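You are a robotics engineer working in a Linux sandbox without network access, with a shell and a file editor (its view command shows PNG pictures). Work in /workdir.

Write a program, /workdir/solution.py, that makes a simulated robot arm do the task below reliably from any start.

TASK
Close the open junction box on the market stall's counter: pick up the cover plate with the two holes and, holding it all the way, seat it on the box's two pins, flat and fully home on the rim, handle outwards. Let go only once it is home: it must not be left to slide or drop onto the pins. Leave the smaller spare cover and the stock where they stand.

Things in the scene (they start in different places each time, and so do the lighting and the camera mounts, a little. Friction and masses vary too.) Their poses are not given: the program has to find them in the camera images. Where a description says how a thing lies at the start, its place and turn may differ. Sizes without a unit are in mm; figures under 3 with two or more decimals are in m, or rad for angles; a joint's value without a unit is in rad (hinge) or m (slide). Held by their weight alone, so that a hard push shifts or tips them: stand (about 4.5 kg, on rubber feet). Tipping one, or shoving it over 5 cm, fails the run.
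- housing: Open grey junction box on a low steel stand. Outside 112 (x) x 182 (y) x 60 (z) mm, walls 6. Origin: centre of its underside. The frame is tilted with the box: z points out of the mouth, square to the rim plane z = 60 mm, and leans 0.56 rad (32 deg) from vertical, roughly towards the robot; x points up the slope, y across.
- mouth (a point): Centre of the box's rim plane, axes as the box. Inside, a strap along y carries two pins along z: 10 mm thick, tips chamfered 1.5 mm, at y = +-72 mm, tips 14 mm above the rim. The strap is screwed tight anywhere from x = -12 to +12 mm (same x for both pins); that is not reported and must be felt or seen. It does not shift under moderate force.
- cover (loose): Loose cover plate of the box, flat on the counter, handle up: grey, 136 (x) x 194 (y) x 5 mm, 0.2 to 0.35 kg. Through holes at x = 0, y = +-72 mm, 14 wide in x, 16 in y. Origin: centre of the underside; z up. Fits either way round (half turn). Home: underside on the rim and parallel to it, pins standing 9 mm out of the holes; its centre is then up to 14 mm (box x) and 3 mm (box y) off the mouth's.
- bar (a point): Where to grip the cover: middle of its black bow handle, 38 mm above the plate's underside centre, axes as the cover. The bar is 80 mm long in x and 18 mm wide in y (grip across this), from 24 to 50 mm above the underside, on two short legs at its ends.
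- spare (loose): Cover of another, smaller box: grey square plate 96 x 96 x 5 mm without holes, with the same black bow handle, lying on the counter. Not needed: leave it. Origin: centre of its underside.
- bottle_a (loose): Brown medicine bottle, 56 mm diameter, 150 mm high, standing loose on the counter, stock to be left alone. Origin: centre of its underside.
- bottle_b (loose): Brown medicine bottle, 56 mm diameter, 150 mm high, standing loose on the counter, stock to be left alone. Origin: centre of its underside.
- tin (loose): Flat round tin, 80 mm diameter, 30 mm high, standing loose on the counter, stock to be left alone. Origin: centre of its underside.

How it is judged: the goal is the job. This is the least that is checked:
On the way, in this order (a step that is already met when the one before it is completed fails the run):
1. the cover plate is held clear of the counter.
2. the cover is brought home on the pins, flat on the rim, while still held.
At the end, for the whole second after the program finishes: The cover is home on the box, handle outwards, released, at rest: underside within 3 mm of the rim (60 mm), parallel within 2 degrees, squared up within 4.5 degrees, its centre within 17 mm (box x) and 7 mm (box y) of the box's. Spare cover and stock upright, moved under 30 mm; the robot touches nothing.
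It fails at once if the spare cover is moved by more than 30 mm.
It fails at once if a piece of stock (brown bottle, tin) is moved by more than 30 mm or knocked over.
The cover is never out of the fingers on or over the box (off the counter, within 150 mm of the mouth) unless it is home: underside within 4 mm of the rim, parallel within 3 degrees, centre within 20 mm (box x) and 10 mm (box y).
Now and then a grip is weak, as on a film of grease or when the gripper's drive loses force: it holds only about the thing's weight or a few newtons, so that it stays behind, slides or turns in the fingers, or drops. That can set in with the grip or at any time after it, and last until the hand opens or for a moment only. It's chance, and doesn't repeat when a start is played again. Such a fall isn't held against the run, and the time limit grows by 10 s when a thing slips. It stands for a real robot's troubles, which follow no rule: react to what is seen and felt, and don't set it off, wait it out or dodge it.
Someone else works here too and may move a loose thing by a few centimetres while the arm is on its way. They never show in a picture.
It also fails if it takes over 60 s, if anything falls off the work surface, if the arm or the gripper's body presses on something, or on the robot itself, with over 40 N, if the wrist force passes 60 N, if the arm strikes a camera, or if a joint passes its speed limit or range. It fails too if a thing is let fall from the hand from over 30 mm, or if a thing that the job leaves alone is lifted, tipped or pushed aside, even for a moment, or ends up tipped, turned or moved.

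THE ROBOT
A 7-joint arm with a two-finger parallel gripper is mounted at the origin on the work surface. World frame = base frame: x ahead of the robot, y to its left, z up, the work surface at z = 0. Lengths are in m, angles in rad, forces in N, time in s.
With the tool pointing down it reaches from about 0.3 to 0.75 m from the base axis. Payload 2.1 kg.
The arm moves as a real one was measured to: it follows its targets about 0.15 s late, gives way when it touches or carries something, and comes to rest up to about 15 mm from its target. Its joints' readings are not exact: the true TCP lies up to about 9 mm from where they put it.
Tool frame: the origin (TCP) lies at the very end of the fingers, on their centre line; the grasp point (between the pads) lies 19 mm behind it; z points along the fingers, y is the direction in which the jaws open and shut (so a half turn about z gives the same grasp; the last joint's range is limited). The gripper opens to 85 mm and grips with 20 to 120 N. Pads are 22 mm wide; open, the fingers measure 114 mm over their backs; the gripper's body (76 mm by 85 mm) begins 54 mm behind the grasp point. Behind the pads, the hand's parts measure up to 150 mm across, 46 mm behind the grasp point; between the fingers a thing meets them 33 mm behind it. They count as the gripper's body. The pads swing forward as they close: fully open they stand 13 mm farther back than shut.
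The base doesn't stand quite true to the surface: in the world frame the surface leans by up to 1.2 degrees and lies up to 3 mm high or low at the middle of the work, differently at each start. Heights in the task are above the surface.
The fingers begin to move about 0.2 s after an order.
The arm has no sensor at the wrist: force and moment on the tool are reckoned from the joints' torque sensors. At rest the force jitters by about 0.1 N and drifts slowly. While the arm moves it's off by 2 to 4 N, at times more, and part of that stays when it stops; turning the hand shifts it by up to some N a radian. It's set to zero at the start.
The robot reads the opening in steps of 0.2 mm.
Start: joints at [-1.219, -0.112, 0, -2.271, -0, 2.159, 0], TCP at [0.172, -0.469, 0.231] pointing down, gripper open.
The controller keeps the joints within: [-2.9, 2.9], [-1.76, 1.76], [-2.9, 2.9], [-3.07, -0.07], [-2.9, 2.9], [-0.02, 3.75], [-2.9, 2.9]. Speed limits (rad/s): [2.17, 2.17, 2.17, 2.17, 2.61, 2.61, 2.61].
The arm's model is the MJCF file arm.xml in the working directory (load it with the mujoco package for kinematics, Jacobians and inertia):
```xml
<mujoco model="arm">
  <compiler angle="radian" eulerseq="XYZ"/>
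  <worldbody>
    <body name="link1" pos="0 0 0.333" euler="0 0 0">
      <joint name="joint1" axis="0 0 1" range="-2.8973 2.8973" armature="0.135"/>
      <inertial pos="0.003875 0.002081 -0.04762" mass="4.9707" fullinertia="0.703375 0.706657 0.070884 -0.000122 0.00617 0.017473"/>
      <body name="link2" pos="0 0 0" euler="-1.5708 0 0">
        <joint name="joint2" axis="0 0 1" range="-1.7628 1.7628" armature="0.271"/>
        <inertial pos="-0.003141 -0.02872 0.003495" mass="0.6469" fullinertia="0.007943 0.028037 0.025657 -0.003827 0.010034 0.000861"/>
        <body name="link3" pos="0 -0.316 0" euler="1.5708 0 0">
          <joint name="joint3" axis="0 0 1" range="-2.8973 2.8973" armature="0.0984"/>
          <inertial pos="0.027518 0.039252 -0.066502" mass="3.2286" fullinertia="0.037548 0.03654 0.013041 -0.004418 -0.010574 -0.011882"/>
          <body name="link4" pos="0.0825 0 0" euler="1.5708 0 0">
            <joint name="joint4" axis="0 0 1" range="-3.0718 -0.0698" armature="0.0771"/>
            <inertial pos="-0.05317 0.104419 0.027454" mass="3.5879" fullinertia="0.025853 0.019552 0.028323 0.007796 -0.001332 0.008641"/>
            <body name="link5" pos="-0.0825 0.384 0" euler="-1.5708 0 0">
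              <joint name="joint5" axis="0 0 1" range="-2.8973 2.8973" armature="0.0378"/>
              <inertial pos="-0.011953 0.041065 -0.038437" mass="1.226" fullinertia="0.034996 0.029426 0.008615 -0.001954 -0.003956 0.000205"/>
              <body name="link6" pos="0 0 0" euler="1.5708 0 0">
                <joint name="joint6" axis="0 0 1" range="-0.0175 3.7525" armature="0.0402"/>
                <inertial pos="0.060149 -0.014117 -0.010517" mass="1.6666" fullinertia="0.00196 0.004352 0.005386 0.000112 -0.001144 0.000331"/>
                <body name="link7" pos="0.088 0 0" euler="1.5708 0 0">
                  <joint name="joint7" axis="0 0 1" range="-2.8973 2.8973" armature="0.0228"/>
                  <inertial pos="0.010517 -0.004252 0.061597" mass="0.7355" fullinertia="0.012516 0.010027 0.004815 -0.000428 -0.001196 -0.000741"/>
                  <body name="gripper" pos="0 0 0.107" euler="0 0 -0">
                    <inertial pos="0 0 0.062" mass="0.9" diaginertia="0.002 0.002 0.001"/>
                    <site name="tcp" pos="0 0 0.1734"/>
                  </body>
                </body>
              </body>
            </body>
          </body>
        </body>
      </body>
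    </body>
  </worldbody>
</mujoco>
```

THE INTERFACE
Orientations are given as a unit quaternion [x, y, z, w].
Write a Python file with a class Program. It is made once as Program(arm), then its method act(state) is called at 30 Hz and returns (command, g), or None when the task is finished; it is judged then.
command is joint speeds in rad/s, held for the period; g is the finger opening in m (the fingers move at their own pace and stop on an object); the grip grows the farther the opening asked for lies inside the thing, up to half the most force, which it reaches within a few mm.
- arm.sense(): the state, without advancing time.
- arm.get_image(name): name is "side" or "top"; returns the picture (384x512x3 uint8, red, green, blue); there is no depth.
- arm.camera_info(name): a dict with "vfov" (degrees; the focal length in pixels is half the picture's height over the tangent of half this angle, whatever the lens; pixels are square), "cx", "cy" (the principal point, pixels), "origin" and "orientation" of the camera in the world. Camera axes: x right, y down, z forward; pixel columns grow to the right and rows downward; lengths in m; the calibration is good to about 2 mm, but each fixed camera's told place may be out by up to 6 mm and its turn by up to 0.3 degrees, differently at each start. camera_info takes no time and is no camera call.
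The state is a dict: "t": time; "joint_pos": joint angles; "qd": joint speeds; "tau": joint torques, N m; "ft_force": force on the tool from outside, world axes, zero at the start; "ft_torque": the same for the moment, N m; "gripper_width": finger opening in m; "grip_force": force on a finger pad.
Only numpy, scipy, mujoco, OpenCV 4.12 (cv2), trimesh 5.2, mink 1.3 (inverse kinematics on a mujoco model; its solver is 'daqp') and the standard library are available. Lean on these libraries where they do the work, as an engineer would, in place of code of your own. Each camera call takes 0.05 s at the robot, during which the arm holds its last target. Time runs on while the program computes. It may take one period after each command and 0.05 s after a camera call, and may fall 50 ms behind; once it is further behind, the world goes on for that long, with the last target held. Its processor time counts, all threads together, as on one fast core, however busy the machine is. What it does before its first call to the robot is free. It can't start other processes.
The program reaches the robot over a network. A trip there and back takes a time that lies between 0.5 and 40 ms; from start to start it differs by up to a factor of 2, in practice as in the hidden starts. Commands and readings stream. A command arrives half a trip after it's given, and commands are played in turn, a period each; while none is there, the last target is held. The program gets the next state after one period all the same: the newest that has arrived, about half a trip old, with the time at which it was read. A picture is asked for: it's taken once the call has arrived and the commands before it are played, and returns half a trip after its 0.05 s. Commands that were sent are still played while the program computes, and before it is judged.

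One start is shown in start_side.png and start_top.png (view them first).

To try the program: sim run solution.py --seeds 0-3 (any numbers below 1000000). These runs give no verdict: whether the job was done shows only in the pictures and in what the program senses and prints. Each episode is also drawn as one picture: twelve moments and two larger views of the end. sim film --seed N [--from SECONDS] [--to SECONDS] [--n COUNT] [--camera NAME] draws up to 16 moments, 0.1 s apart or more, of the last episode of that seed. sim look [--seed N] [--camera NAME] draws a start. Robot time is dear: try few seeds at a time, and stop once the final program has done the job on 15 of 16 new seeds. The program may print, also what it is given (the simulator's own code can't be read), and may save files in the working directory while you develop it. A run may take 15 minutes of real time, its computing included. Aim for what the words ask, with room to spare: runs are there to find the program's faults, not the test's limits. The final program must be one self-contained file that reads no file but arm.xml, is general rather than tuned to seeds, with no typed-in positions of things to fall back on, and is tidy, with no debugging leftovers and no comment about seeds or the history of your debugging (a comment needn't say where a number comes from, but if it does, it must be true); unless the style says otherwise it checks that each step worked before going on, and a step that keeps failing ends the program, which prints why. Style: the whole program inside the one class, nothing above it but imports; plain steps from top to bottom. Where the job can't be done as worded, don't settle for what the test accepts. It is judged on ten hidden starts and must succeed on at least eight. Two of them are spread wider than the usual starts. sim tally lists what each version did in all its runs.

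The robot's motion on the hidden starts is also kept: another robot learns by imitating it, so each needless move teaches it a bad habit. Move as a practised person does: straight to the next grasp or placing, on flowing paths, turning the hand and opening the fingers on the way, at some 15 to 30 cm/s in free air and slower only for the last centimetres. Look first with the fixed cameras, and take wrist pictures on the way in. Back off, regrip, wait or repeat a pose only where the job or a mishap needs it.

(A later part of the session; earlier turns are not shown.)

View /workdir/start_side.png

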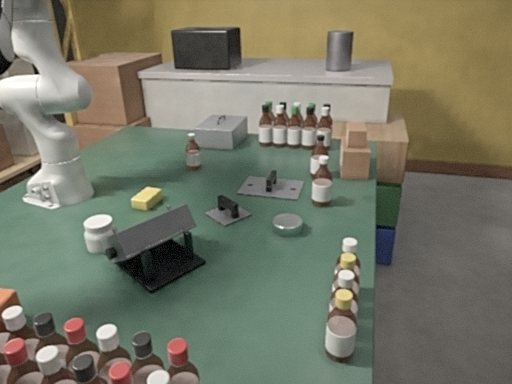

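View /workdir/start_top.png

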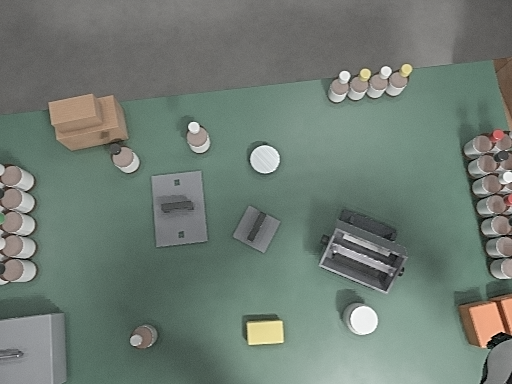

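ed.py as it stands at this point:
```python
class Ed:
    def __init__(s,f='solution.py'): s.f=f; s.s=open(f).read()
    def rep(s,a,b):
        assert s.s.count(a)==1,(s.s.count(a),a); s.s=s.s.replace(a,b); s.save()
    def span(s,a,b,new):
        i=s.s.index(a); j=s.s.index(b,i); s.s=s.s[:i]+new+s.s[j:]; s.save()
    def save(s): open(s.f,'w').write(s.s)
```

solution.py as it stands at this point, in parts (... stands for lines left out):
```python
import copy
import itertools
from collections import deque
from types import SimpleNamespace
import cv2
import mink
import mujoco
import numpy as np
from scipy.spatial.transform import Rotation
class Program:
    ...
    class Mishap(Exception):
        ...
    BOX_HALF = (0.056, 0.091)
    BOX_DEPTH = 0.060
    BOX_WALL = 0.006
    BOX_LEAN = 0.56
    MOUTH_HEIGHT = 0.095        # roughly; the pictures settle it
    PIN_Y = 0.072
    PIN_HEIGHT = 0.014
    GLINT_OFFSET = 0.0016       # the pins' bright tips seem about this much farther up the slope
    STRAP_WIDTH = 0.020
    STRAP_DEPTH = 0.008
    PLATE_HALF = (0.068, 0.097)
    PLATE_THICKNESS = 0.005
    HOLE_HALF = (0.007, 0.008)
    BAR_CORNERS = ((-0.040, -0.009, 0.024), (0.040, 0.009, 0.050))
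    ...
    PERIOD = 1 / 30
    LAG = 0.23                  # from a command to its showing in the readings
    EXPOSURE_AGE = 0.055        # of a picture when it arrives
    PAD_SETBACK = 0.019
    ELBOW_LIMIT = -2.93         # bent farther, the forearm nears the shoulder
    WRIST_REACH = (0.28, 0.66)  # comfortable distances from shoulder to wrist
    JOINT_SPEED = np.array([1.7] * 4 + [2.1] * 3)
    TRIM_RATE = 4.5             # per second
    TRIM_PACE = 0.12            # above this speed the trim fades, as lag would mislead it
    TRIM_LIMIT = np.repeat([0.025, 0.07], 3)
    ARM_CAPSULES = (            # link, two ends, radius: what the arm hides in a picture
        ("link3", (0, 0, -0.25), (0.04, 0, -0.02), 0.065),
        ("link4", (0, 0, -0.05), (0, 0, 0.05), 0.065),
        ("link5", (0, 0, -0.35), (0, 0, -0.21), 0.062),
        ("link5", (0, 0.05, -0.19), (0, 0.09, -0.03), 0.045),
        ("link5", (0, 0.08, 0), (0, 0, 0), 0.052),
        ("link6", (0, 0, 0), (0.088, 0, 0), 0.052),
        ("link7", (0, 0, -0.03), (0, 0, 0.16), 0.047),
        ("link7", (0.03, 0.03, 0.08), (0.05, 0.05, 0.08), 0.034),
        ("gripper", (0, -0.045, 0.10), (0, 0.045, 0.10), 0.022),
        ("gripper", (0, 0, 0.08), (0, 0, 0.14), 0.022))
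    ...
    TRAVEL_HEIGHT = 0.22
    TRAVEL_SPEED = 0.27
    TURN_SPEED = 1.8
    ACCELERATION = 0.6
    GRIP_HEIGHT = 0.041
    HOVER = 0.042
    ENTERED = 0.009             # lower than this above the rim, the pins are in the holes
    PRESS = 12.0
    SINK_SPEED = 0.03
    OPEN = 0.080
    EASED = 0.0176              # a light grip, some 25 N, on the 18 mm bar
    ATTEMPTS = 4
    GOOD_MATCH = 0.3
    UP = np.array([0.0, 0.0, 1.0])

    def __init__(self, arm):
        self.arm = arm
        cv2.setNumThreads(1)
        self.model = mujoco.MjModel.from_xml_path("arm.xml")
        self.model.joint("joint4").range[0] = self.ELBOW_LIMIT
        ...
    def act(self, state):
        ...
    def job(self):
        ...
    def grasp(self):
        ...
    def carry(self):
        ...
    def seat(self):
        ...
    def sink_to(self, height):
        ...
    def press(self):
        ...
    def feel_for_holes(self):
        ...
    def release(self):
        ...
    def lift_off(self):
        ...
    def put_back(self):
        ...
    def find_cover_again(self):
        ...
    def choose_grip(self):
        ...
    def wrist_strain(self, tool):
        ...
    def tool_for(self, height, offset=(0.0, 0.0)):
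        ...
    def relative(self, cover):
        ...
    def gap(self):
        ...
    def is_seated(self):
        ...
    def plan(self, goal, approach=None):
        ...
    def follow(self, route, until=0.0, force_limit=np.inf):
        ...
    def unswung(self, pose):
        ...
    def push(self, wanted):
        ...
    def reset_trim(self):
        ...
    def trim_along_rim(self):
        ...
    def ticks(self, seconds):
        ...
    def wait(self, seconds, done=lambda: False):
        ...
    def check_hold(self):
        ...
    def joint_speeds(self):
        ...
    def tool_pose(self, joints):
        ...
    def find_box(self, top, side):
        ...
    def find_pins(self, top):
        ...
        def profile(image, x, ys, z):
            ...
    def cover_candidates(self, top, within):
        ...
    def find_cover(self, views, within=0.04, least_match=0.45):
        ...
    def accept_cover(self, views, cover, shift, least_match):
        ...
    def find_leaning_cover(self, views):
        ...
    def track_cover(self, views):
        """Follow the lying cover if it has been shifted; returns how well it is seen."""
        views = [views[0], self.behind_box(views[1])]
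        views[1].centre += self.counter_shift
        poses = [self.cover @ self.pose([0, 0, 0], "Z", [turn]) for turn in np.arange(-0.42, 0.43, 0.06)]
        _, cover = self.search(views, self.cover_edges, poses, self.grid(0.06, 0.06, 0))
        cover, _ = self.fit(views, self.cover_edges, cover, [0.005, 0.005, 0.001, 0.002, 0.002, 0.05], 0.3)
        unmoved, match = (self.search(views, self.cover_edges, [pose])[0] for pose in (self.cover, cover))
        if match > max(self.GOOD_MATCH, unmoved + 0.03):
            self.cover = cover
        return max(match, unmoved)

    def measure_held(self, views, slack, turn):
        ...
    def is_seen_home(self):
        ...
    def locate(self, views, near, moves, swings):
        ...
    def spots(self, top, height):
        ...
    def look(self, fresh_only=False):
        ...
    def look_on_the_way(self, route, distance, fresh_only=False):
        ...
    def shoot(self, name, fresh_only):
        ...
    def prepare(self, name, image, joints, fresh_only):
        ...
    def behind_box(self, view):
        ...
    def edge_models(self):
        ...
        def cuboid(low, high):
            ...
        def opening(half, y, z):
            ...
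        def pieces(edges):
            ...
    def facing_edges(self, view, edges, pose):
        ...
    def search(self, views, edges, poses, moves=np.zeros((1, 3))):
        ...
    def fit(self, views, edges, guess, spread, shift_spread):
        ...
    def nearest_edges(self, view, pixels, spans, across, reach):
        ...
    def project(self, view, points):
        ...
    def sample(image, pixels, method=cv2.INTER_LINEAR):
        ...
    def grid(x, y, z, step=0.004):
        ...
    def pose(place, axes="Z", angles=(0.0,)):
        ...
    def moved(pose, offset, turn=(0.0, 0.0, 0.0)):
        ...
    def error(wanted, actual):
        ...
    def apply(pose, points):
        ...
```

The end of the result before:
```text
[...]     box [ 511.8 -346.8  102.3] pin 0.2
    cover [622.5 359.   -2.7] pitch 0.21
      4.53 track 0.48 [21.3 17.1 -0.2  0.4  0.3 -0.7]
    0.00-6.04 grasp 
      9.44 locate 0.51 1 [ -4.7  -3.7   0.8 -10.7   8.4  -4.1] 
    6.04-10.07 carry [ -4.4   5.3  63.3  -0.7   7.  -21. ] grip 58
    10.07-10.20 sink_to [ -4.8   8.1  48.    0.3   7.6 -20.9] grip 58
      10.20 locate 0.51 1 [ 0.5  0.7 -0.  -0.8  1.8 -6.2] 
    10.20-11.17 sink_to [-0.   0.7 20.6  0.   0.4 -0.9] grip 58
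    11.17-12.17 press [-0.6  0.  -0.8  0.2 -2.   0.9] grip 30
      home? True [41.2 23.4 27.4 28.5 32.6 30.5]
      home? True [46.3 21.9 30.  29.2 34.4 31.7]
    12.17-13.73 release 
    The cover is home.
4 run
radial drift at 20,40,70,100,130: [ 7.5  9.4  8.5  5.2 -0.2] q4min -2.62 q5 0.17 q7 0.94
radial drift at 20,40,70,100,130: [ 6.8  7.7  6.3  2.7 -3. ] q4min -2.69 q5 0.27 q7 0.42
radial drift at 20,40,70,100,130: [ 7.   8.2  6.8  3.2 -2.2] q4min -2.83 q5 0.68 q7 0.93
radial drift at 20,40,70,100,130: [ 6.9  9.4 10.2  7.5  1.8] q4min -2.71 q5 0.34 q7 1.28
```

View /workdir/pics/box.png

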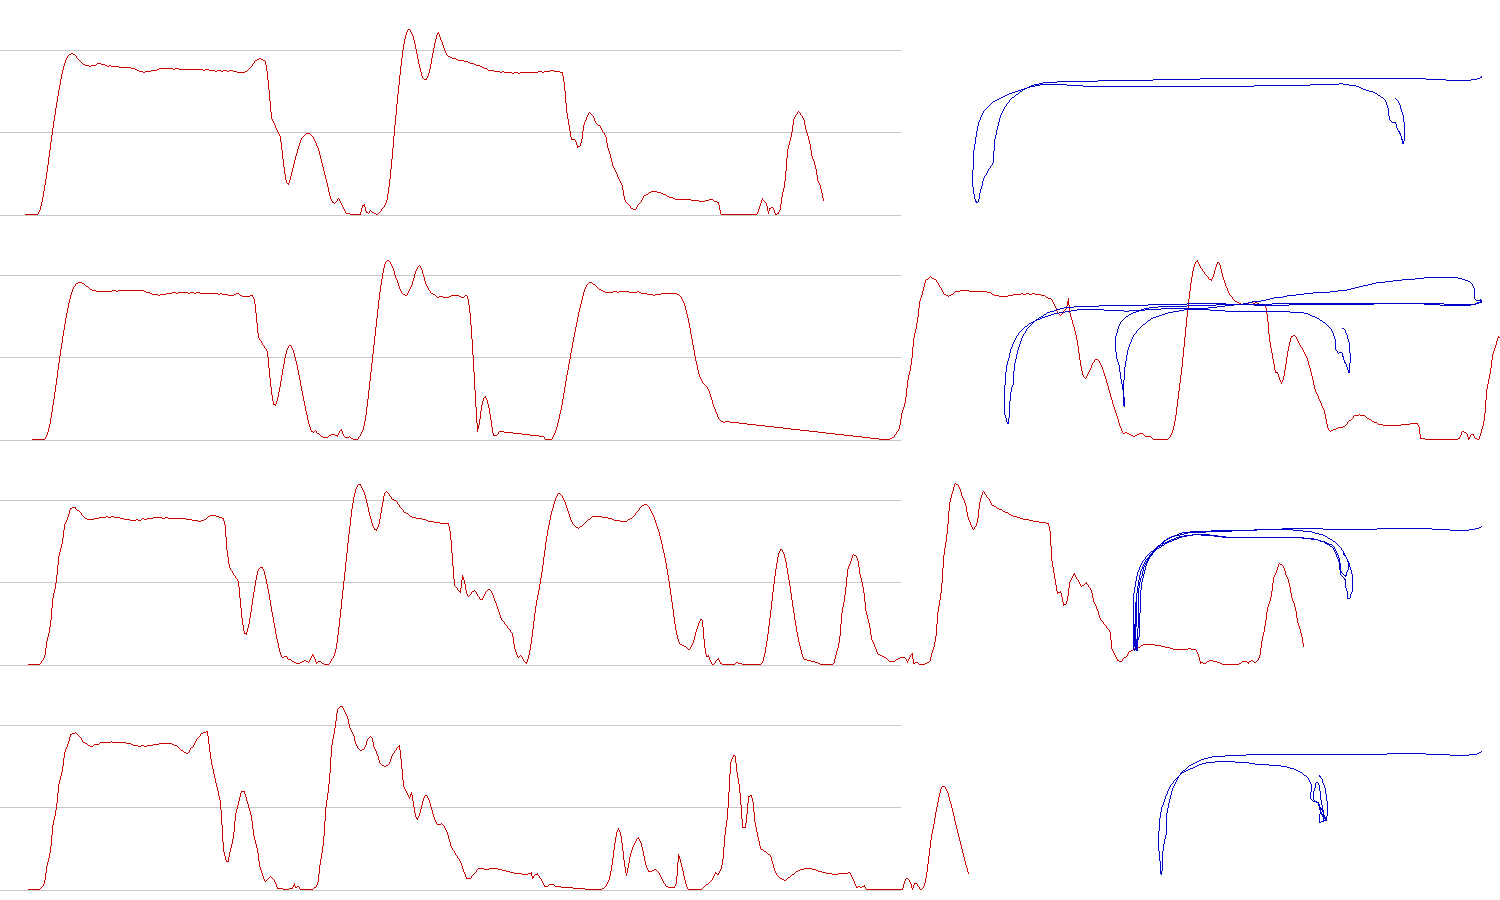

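```bash
cd /workdir; python - <<'E'
from ed import Ed
e=Ed()
e.rep('np.arange(-0.42, 0.43, 0.06)','np.arange(-0.24, 0.25, 0.06)')
e.rep('    GOOD_MATCH = 0.3\n','    GOOD_MATCH = 0.3            # of a thing\'s edges with a picture\'s; 1 is perfect\n')
E
awk 'length>120{print FILENAME": "FNR}' solution.py; sed -n '415,640p' solution.py; sim run solution.py --seeds 100-115
```

```text
        """The pose as seen from the arm, without the swing of its base."""
        return self.moved(pose, np.zeros(3), -self.UP * np.arctan2(pose[1, 3], pose[0, 3]))

    def push(self, wanted):
        """One period of force control square to the rim; returns the force felt."""
        force = (self.state["ft_force"] - self.free_force) @ self.box[:3, 2]
        self.setting[2] -= self.SINK_SPEED * self.PERIOD * np.clip((wanted - force) / self.PRESS, -1, 1)
        self.aim = self.tool_for(self.setting[2], self.setting[:2])
        return force

    def reset_trim(self):
        """Start the trim (added to the aim against friction and load) afresh, as when the arm turns back."""
        self.trim = np.zeros(6)
        self.trim_axes = np.eye(6)

    def trim_along_rim(self):
        """Hold position only in the rim's plane; give way in height and tilt."""
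        normal = np.outer(self.box[:3, 2], self.box[:3, 2])
        self.trim_axes = np.block([[np.eye(3) - normal, np.zeros((3, 3))], [np.zeros((3, 3)), normal]])

    def ticks(self, seconds):
        for t in np.arange(0, seconds, self.PERIOD):
            self.check_hold()
            yield t

    def wait(self, seconds, done=lambda: False):
        for _ in self.ticks(seconds):
            if done():
                return
            yield

    def check_hold(self):
        if self.holding and self.state["gripper_width"] < 0.010:
            self.holding = False
            raise self.Mishap("the cover slipped out of the fingers")

    def joint_speeds(self):
        """Smooth the aim, trim away what the arm falls short of it, and solve for the joints."""
        self.aims.append(self.aim)
        smooth = np.mean([self.error(aim, self.aim) for aim in self.aims], axis=0)
        wanted = self.moved(self.aim, smooth[:3], smooth[3:])
        if self.sent:
            times, poses = zip(*self.sent)
            behind = np.array([self.error(pose, self.tool) for pose in poses])
            due = self.state["t"] - self.LAG * np.linspace(0.5, 1.5, 5)
            shortfall = np.array([np.interp(due, times, axis).mean() for axis in behind.T])
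            pace = np.linalg.norm((behind[-1] - shortfall) * [1, 1, 1, 0.15, 0.15, 0.15]) / self.LAG
            rate = self.TRIM_RATE / (1 + (pace / self.TRIM_PACE) ** 2)
            self.trim += rate * self.PERIOD * self.trim_axes @ (shortfall - self.trim)
            self.trim = np.clip(self.trim, -self.TRIM_LIMIT, self.TRIM_LIMIT)
        wanted = self.moved(wanted, self.trim[:3], self.trim[3:])
        self.sent.append((self.arm.sense()["t"], wanted))
        self.tool_task.set_target(mink.SE3.from_matrix(wanted))
        speeds = mink.solve_ik(self.target, [self.tool_task, self.posture_task], self.PERIOD,
                               "daqp", 1e-6, limits=self.limits)
        speeds /= max(1.0, np.abs(speeds / self.JOINT_SPEED).max())
        self.target.integrate_inplace(speeds, self.PERIOD)
        return speeds

    def tool_pose(self, joints):
        self.data.qpos[:] = joints
        mujoco.mj_kinematics(self.model, self.data)
        tool = self.pose(self.data.site("tcp").xpos)
        tool[:3, :3] = self.data.site("tcp").xmat.reshape(3, 3)
        return tool

    # ------------------------------------------------------------ finding things

    def find_box(self, top, side):
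        """Find the box's mouth, and line the side camera up with the top one there."""
        found = []
        for spot in self.spots(top, self.MOUTH_HEIGHT):
            facing = np.arctan2(spot[1], spot[0])
            poses = [self.pose(spot, "ZY", [facing + turn, -self.BOX_LEAN]) for turn in np.arange(-0.9, 0.91, 0.06)]
            top_match, box = self.search([top], self.box_edges, poses, self.grid(0.04, 0.04, 0))
            sight = (top.camera[:3, 3] - box[:3, 3]) / (top.camera[2, 3] - box[2, 3])
            moves = self.grid(0.024, 0.016, 0, 0.002)[:, :2] @ [sight, side.camera[:3, 0]]
            side_match, from_side = self.search([side], self.box_edges, [box], moves)
            box = self.moved(box, sight * (from_side[2, 3] - box[2, 3]))
            found.append(((top_match + side_match) / 2, box, from_side))
        match, box, from_side = max(found, key=lambda item: item[0], default=(0.0, None, None))
        if match < self.GOOD_MATCH:
            raise self.Mishap("the box is not to be seen")
        rough = self.project(side, from_side[:3, 3]) - self.project(side, box[:3, 3])
        side.centre += rough
        self.box, fine = self.fit([top, side], self.box_edges, box, [0.01] * 3 + [0.015, 0.015, 0.1], 2.0)
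        side.centre += fine
        self.side_shift = rough + fine
        self.way_out = (self.box[:3, 2] + self.UP) / np.linalg.norm(self.box[:3, 2] + self.UP)

    def find_pins(self, top):
        """The strap's place, from the bright pin tips and the strap's own two edges."""
        places = np.linspace(-0.014, 0.014, 113) + self.GLINT_OFFSET
        light = np.ascontiguousarray(top.tone[..., 0])

        def profile(image, x, ys, z):
            points = np.array([[(place + x, y, z) for y in ys] for place in places])
            return self.sample(image, self.project(top, self.apply(self.box, points))).mean(axis=1)

        glints = cv2.GaussianBlur(light, (0, 0), 0.9) - cv2.GaussianBlur(light, (0, 0), 2.2)
        evidence = 2 * profile(glints, 0.0, (-self.PIN_Y, self.PIN_Y), self.PIN_HEIGHT)
        length = np.linspace(-0.055, 0.055, 23)
        for edge in (-self.STRAP_WIDTH / 2, self.STRAP_WIDTH / 2):
            inside, outside = (profile(light, edge * k, length, -self.STRAP_DEPTH) for k in (0.8, 1.2))
            evidence += 0.25 * (inside - outside)
        self.home = self.box @ self.pose([np.clip(places[evidence.argmax()] - self.GLINT_OFFSET, -0.012, 0.012), 0, 0])

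    def cover_candidates(self, top, within):
        """The best match of a level cover near each spot, best first."""
        turns = [self.pose([0, 0, 0], "Z", [turn]) for turn in np.arange(0, np.pi, 0.07)]
        found = [self.search([top], self.cover_edges, [self.moved(turn, spot) for turn in turns],
                             self.grid(within, within, 0)) for spot in self.spots(top, 0.0)]
        return sorted(found, key=lambda item: -item[0])

    def find_cover(self, views, within=0.04, least_match=0.45):
        """Search the counter for the cover lying flat; says whether it is there."""
        top, side = views[0], self.behind_box(views[1])
        for _, cover in self.cover_candidates(top, within):
            if np.linalg.norm((cover - self.box)[:2, 3]) > 0.1:
                cover, shift = self.fit([top, side], self.cover_edges, cover,
                                        [0.01, 0.01, 0.005, 0.01, 0.01, 0.1], 2.0)
                side.centre += shift
                return self.accept_cover([top, side], cover, shift, least_match)
        return False

    def accept_cover(self, views, cover, shift, least_match):
        """Take this for the cover's pose if the pictures bear it out, handle included."""
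        if (self.search(views, self.cover_edges, [cover])[0] < least_match
                or self.search(views[:1], self.bar_edges, [cover])[0] < 0.1):
            return False
        self.cover, self.counter_shift = cover, shift
        return True

    def find_leaning_cover(self, views):
        """Search for a fallen cover that leans on something or lies on the box."""
        top = views[0]
        on_box = [self.home @ self.pose([0, 0, height], "Z", [turn])
                  for height in (0.0, 0.007, 0.014) for turn in np.arange(-0.6, 0.61, 0.06)]
        found = [self.search(views, self.cover_edges, on_box, self.grid(0.06, 0.06, 0) @ self.home[:3, :3].T)]
        tilts = [tilt for tilt in self.grid(0.6, 0.6, 0, 0.15) if np.linalg.norm(tilt) < 0.65]
        for _, level in self.cover_candidates(top, 0.08)[:3]:
            sight = (top.camera[:3, 3] - level[:3, 3]) / top.camera[2, 3]
            poses = [self.moved(self.moved(level, 0.06 * sight, turn * self.UP), np.zeros(3), tilt)
                     for tilt in tilts for turn in (-0.08, 0, 0.08)]
            moves = self.grid(0.015, 0.015, 0.06, 0.005) @ [[1, 0, 0], [0, 1, 0], sight]
            _, cover = self.search(views, self.cover_edges, poses, moves)
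            for _ in range(2):
                cover, _ = self.fit(views, self.cover_edges, cover, [0.005] * 3 + [0.08] * 3, 1.0)
            found.append(self.search(views, self.cover_edges, [cover]))
        _, cover = max(found, key=lambda item: item[0])
        return self.accept_cover(views, cover, np.zeros(2), 0.45)

    def track_cover(self, views):
        """Follow the lying cover if it has been shifted; returns how well it is seen."""
        views = [views[0], self.behind_box(views[1])]
        views[1].centre += self.counter_shift
        poses = [self.cover @ self.pose([0, 0, 0], "Z", [turn]) for turn in np.arange(-0.24, 0.25, 0.06)]
        _, cover = self.search(views, self.cover_edges, poses, self.grid(0.06, 0.06, 0))
        cover, _ = self.fit(views, self.cover_edges, cover, [0.005, 0.005, 0.001, 0.002, 0.002, 0.05], 0.3)
        unmoved, match = (self.search(views, self.cover_edges, [pose])[0] for pose in (self.cover, cover))
        if match > max(self.GOOD_MATCH, unmoved + 0.03):
            self.cover = cover
        return max(match, unmoved)

    def measure_held(self, views, slack, turn):
        """Measure the cover's pose in the hand; it must not have slid or turned by more than this."""
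        for view in views:
            view.camera = np.linalg.inv(view.tool) @ view.camera
        before = self.held
        match, held = self.locate(views, before, self.grid(slack, min(slack, 0.024), min(slack, 0.02)), [0.0])
        if match < 0.4:
            swung = self.locate(views, before, self.grid(0.02, 0.02, 0.02, 0.005), np.arange(-0.7, 0.71, 0.07))
            if swung[0] > match + 0.05:
                match, held = swung
        if match < 0.24:
            raise self.Mishap("the cover is not to be seen in the hand")
        self.held = held
        change = self.error(held, before)
        if np.abs(change[:3]).max() > slack or np.linalg.norm(change[3:]) > turn:
            raise self.Mishap("the cover has shifted in the fingers")

    def is_seen_home(self):
        """Whether the pictures fit a cover flat on the rim better than one that stands off it or aslant."""
        views = self.look(fresh_only=True)
        matches = []
        for height, roll, pitch in ((0, 0, 0), (0.014, 0, 0), (0.009, 0.1, 0), (0.009, -0.1, 0),
                                    (0.007, 0, 0.12), (0.007, 0, -0.12)):
            poses = [self.home @ self.pose([0, 0, height], "XYZ", [roll, pitch, turn]) for turn in (-0.02, 0, 0.02)]
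            moves = self.grid(0.006, 0.004, 0.002, 0.002) @ self.home[:3, :3].T
            matches.append(self.search(views, self.cover_edges, poses, moves)[0])
        return matches[0] > max(0.2, max(matches) - 0.02)

    def locate(self, views, near, moves, swings):
        """The cover near a known pose, perhaps swung about the axis of the grip: match and pose."""
        bar = self.pose([0, 0, self.GRIP_HEIGHT])
        poses = [near @ bar @ self.pose([0, 0, 0], "Y", [swing]) @ np.linalg.inv(bar) for swing in swings]
        _, cover = self.search(views, self.cover_edges, poses, moves @ near[:3, :3].T)
        _, cover = self.search(views, self.cover_edges, [cover], self.grid(0.005, 0.005, 0.005, 0.00125))
        cover, _ = self.fit(views, self.cover_edges, cover, [0.002] * 3 + [0.008, 0.007, 0.010], 0.2)
        return self.search(views, self.cover_edges, [cover])

    def spots(self, top, height):
        """Centres of the large patches within reach that are not of the counter's colour."""
        green = cv2.GaussianBlur(top.tone[..., 1], (0, 0), 1)
        rows, columns = green.shape
        counter = np.median(green[rows // 4:, columns // 6:-columns // 6])
        other = cv2.morphologyEx((green < 0.4 * counter).astype(np.uint8), cv2.MORPH_CLOSE, np.ones((7, 7)))
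        depth = cv2.GaussianBlur(cv2.distanceTransform(other, cv2.DIST_L2, 5), (0, 0), 3)
        peaks = ((depth == cv2.dilate(depth, np.ones((31, 31))))
                 & (depth * top.camera[2, 3] / top.focal > 0.04))
        spots = []
        for pixel in np.argwhere(peaks)[:, ::-1]:
            ray = top.camera[:3, :3] @ np.append((pixel - top.centre) / top.focal, 1.0)
            spot = top.camera[:3, 3] + ray * (height - top.camera[2, 3]) / ray[2]
            if 0.25 < np.hypot(*spot[:2]) < 0.8 and all(np.linalg.norm(spot - s) > 0.04 for s in spots):
                spots.append(spot)
        return spots

    # ------------------------------------------------------------ pictures and edges

    def look(self, fresh_only=False):
        return [self.shoot("top", fresh_only), self.shoot("side", fresh_only)]

    def look_on_the_way(self, route, distance, fresh_only=False):
        """Both pictures, a little apart on the route so that the arm does not come to a stop."""
        yield from self.follow(route, until=distance + 0.03)
seed 100: ran (12.76 s, 0.36 s of it while the program computed)
  peaks (forces smoothed over 0.04 s; joint_speed as a share of its limit): {'wrist_N': 9.47, 'joint_speed': 0.38}
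  printed:
    The cover is home.
seed 101: ran (14.27 s, 1.02 s of it while the program computed)
  peaks (forces smoothed over 0.04 s; joint_speed as a share of its limit): {'wrist_N': 11.26, 'joint_speed': 0.38}
  printed:
    The cover is home.
seed 102: ran (14.07 s, 0.31 s of it while the program computed)
  peaks (forces smoothed over 0.04 s; joint_speed as a share of its limit): {'wrist_N': 9.95, 'joint_speed': 0.35}; upsets: ['cover was moved 26 mm at 3.4 s']
  printed:
    The cover is home.
seed 103: ran (13.23 s, 0.3 s of it while the program computed)
  peaks (forces smoothed over 0.04 s; joint_speed as a share of its limit): {'wrist_N': 8.07, 'joint_speed': 0.36}; upsets: ['cover was moved 18 mm at 2.9 s']
  printed:
    The cover is home.
seed 104: ran (12.36 s, 0.33 s of it while the program computed)
  peaks (forces smoothed over 0.04 s; joint_speed as a share of its limit): {'wrist_N': 10.6, 'joint_speed': 0.41}
  printed:
    The cover is home.
seed 105: ran (15.37 s, 0.28 s of it while the program computed)
  peaks (forces smoothed over 0.04 s; joint_speed as a share of its limit): {'wrist_N': 11.51, 'joint_speed': 0.37}; upsets: ['cover was moved 29 mm at 3.5 s']
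  printed:
    The cover is home.
seed 106: ran (13.34 s, 0.4 s of it while the program computed)
  peaks (forces smoothed over 0.04 s; joint_speed as a share of its limit): {'wrist_N': 12.41, 'joint_speed': 0.44}
  printed:
    The cover is home.
seed 107: ran (14.09 s, 0.28 s of it while the program computed)
  peaks (forces smoothed over 0.04 s; joint_speed as a share of its limit): {'wrist_N': 8.07, 'joint_speed': 0.39}
  printed:
    The cover is home.
seed 108: ran (14.06 s, 0.26 s of it while the program computed)
  peaks (forces smoothed over 0.04 s; joint_speed as a share of its limit): {'wrist_N': 8.58, 'joint_speed': 0.43}; upsets: ['cover was moved 27 mm at 3.6 s']
  printed:
    The cover is home.
seed 109: ran (12.28 s, 0.28 s of it while the program computed)
  peaks (forces smoothed over 0.04 s; joint_speed as a share of its limit): {'wrist_N': 15.89, 'joint_speed': 0.53}
  printed:
    The cover is home.
seed 110: ran (12.45 s, 0.29 s of it while the program computed)
  peaks (forces smoothed over 0.04 s; joint_speed as a share of its limit): {'wrist_N': 10.93, 'joint_speed': 0.51}
  printed:
    The cover is home.
seed 111: ran (12.47 s, 0.27 s of it while the program computed)
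  peaks (forces smoothed over 0.04 s; joint_speed as a share of its limit): {'wrist_N': 11.33, 'joint_speed': 0.41}
  printed:
    The cover is home.
seed 112: ran (12.36 s, 0.28 s of it while the program computed)
  peaks (forces smoothed over 0.04 s; joint_speed as a share of its limit): {'wrist_N': 8.53, 'joint_speed': 0.36}
  printed:
    The cover is home.
seed 113: ran (14.47 s, 0.28 s of it while the program computed)
  peaks (forces smoothed over 0.04 s; joint_speed as a share of its limit): {'wrist_N': 11.93, 'joint_speed': 0.39}
  printed:
    The cover is home.
seed 114: ran (12.72 s, 0.28 s of it while the program computed)
  peaks (forces smoothed over 0.04 s; joint_speed as a share of its limit): {'wrist_N': 10.15, 'joint_speed': 0.56}
  printed:
    The cover is home.
seed 115: ran (14.24 s, 0.33 s of it while the program computed)
  peaks (forces smoothed over 0.04 s; joint_speed as a share of its limit): {'wrist_N': 8.91, 'joint_speed': 0.43}
  printed:
    The cover is home.
seed 100 drawn, picture: /workdir/pics/film_73_100.png
seed 101 drawn, picture: /workdir/pics/film_73_101.png
seed 102 drawn, picture: /workdir/pics/film_73_102.png
seed 103 drawn, picture: /workdir/pics/film_73_103.png
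seed 104 drawn, picture: /workdir/pics/film_73_104.png
seed 105 drawn, picture: /workdir/pics/film_73_105.png
seed 106 drawn, picture: /workdir/pics/film_73_106.png
seed 107 drawn, picture: /workdir/pics/film_73_107.png
seed 108 drawn, picture: /workdir/pics/film_73_108.png
seed 109 drawn, picture: /workdir/pics/film_73_109.png
seed 110 drawn, picture: /workdir/pics/film_73_110.png
seed 111 drawn, picture: /workdir/pics/film_73_111.png
seed 112 drawn, picture: /workdir/pics/film_73_112.png
seed 113 drawn, picture: /workdir/pics/film_73_113.png
seed 114 drawn, picture: /workdir/pics/film_73_114.png
seed 115 drawn, picture: /workdir/pics/film_73_115.png
16 run
```

```bash
cd /workdir && python -c "
import cv2,numpy as np
for k,rng in enumerate([range(100,104),range(104,108),range(108,112),range(112,116)]):
    t=[]
    for s in rng:
        im=cv2.imread(f'pics/film_73_{s}.png')[675:]
        im=cv2.resize(im,(1000,int(im.shape[0]*1000/im.shape[1])),interpolation=cv2.INTER_AREA)
        cv2.putText(im,str(s),(440,40),0,1,(0,0,255),2)
        t.append(im)
    cv2.imwrite(f'/tmp/end{k}.png',np.vstack([np.hstack(t[:2]),np.hstack(t[2:])]))
"; sim tally | tail -40
```

View /tmp/end0.png

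View /tmp/end1.png

View /tmp/end2.png

View /tmp/end3.png

```text
version 1, grab.py: 12 runs, on seeds 0-11; peak wrist force 0 N, highest fall 0 mm, largest shift of a thing to be left alone 0 mm
version 2, proto.py: 2 runs, on seeds 0,3; peak wrist force 22 N, highest fall 0 mm, largest shift of a thing to be left alone 0 mm
version 3, dev.py: 4 runs, on seeds 1-4; peak wrist force 25 N, highest fall 0 mm, largest shift of a thing to be left alone 0 mm
version 4, dev.py: 12 runs, on seeds 3,5-15; peak wrist force 19 N, highest fall 0 mm, largest shift of a thing to be left alone 0 mm
version 5, dev.py: 6 runs, on seeds 6,12,15-18; peak wrist force 15 N, highest fall 51 mm, largest shift of a thing to be left alone 0 mm
version 6, dev.py: 1 runs, on seeds 18; peak wrist force 11 N, highest fall 0 mm, largest shift of a thing to be left alone 0 mm
version 7, dev.py: 4 runs, on seeds 6,10,16-17; peak wrist force 15 N, highest fall 115 mm, largest shift of a thing to be left alone 0 mm
version 8, dev.py: 4 runs, on seeds 6,10,16-17; peak wrist force 27 N, highest fall 111 mm, largest shift of a thing to be left alone 3 mm
version 9, dev.py: 8 runs, on seeds 20-27; peak wrist force 17 N, highest fall 0 mm, largest shift of a thing to be left alone 0 mm
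version 10, dev.py: 4 runs, on seeds 10,21-23; peak wrist force 17 N, highest fall 114 mm, largest shift of a thing to be left alone 0 mm
version 11, solution.py as it stands: 16 runs, on seeds 100-115; peak wrist force 16 N, highest fall 0 mm, largest shift of a thing to be left alone 0 mm
```

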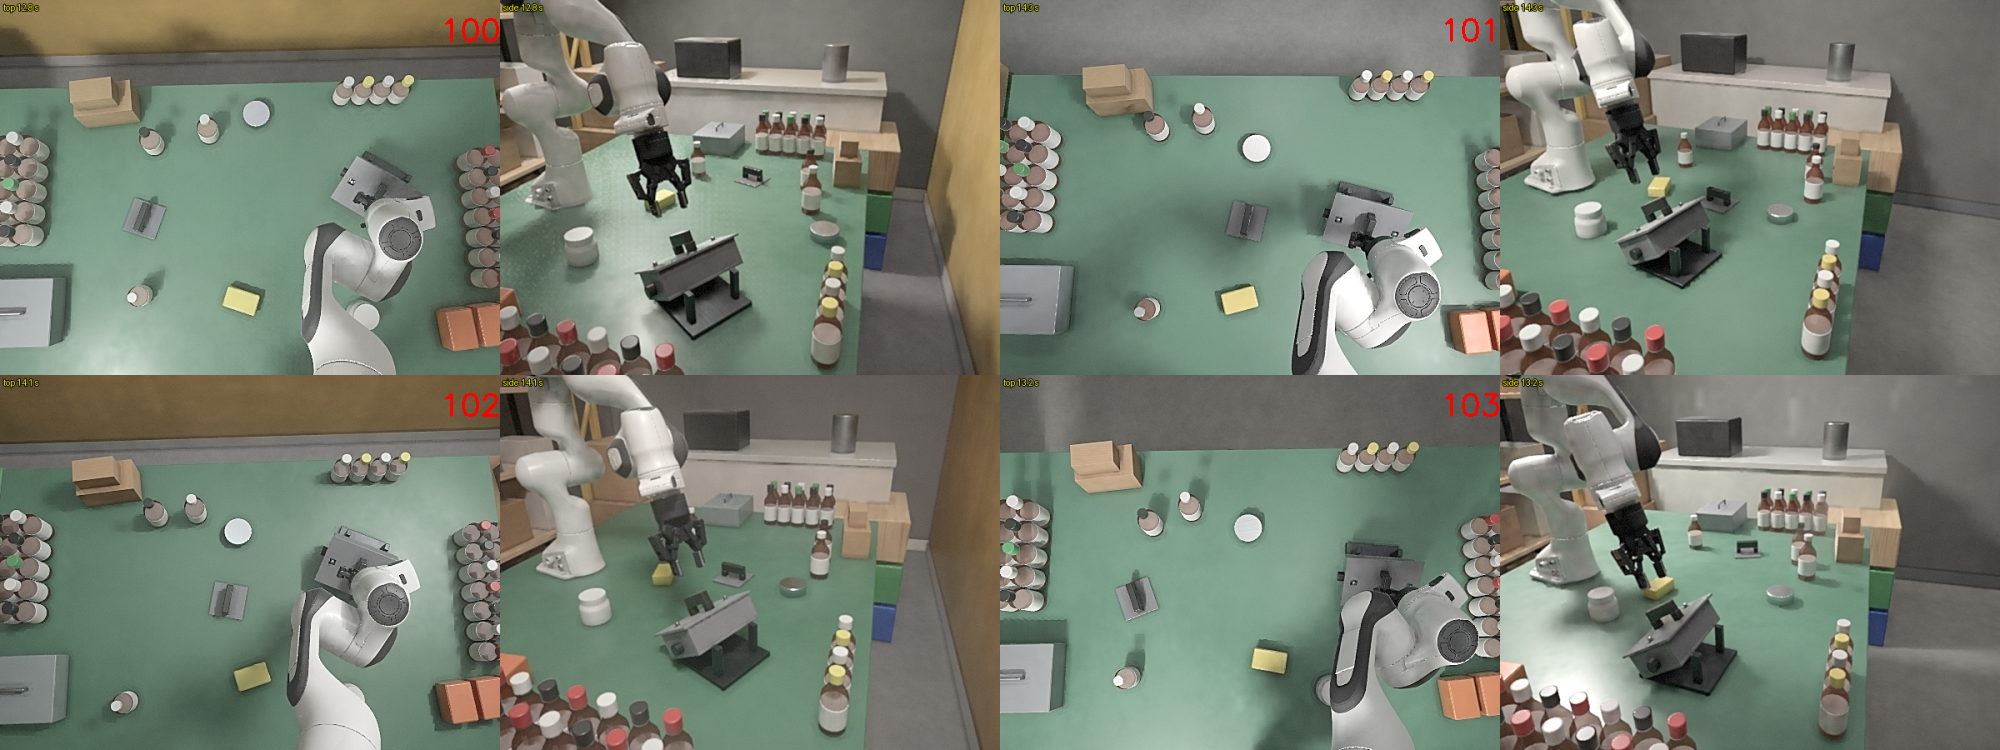

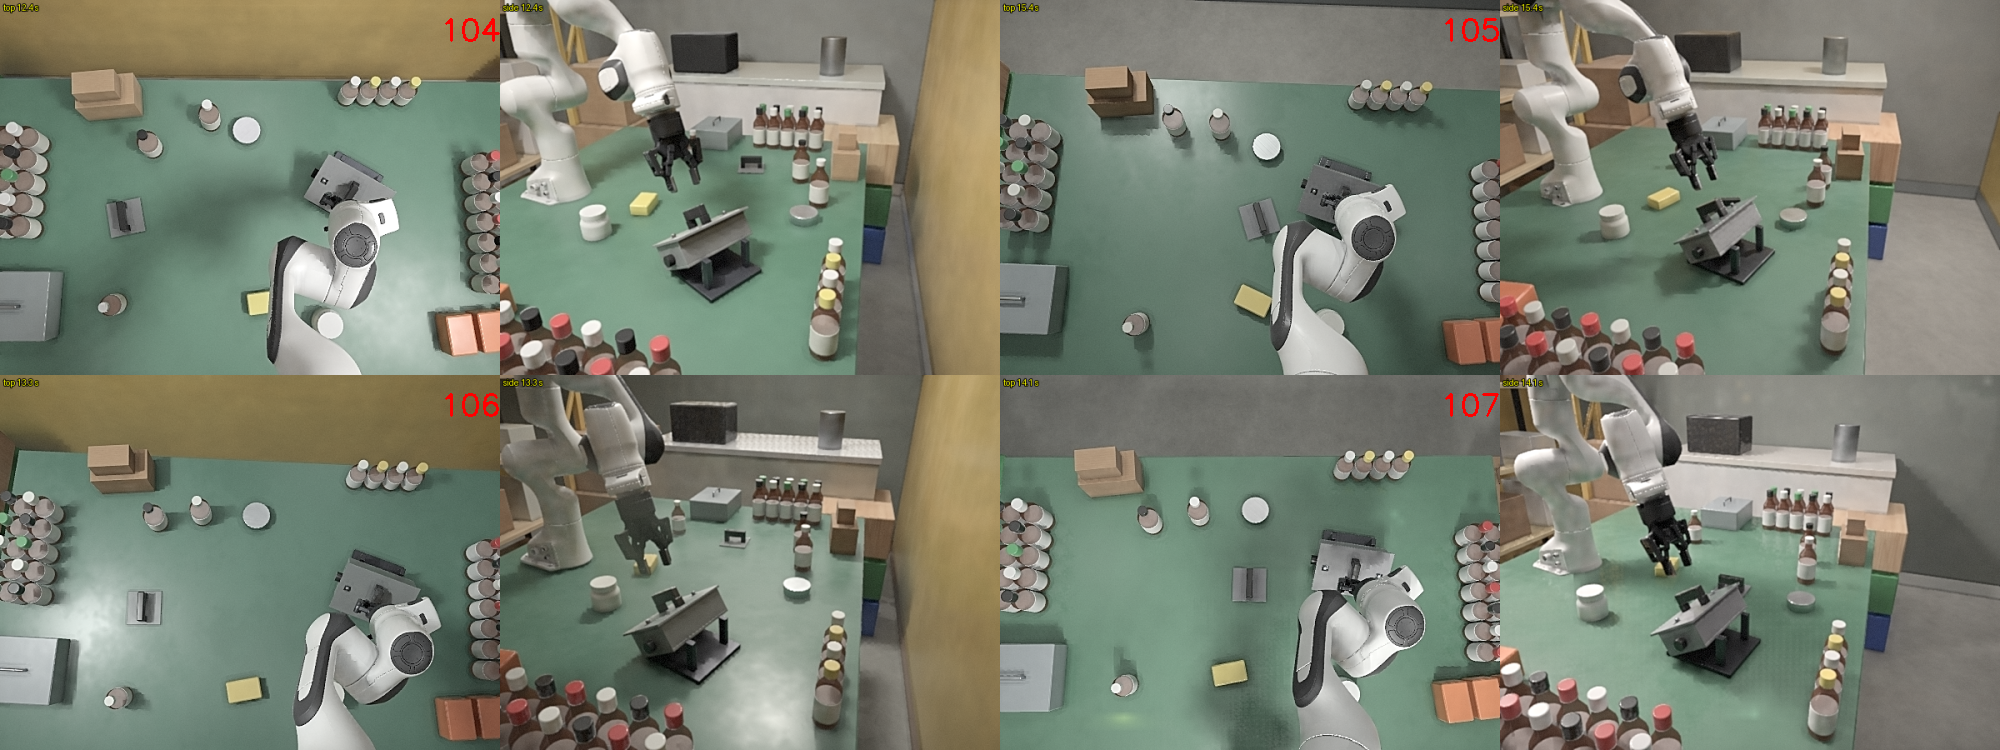

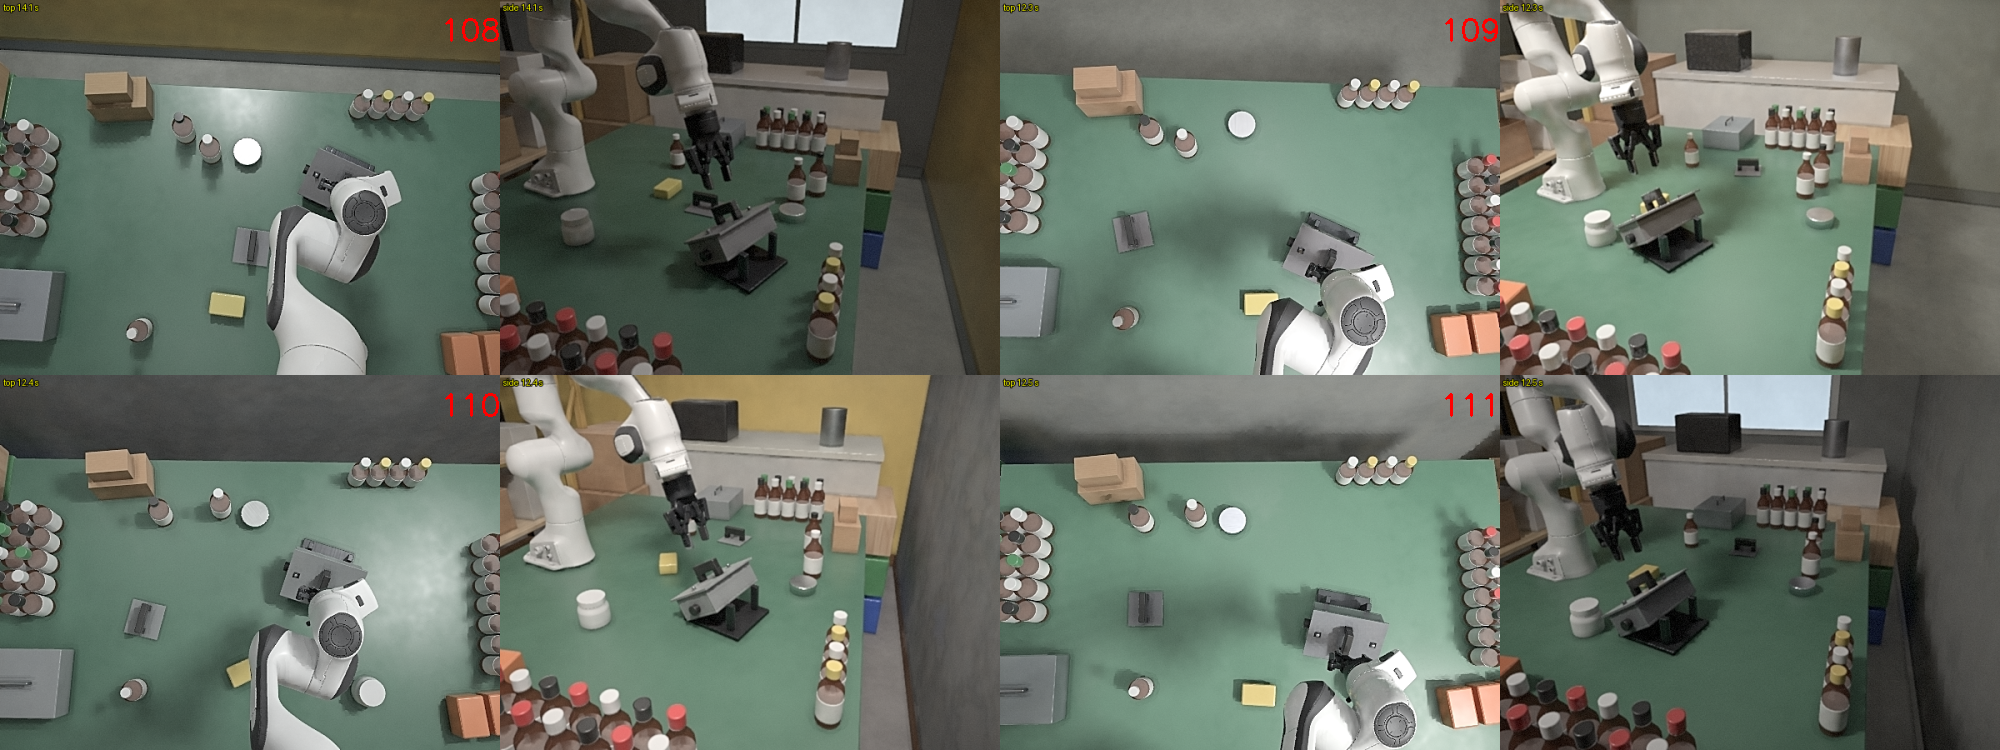

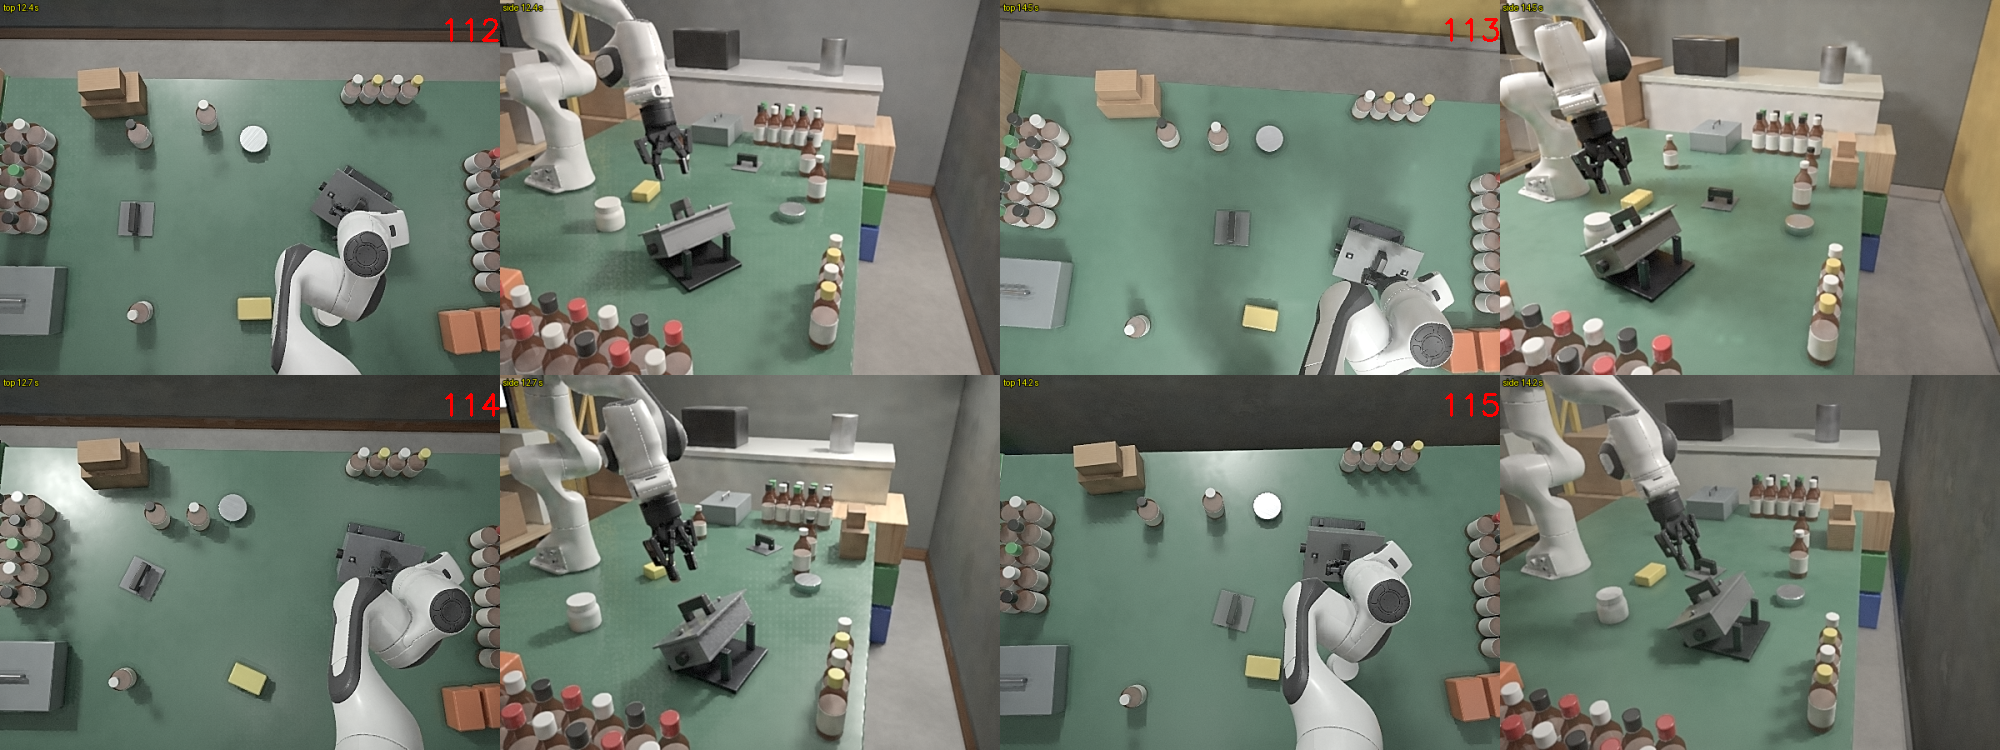

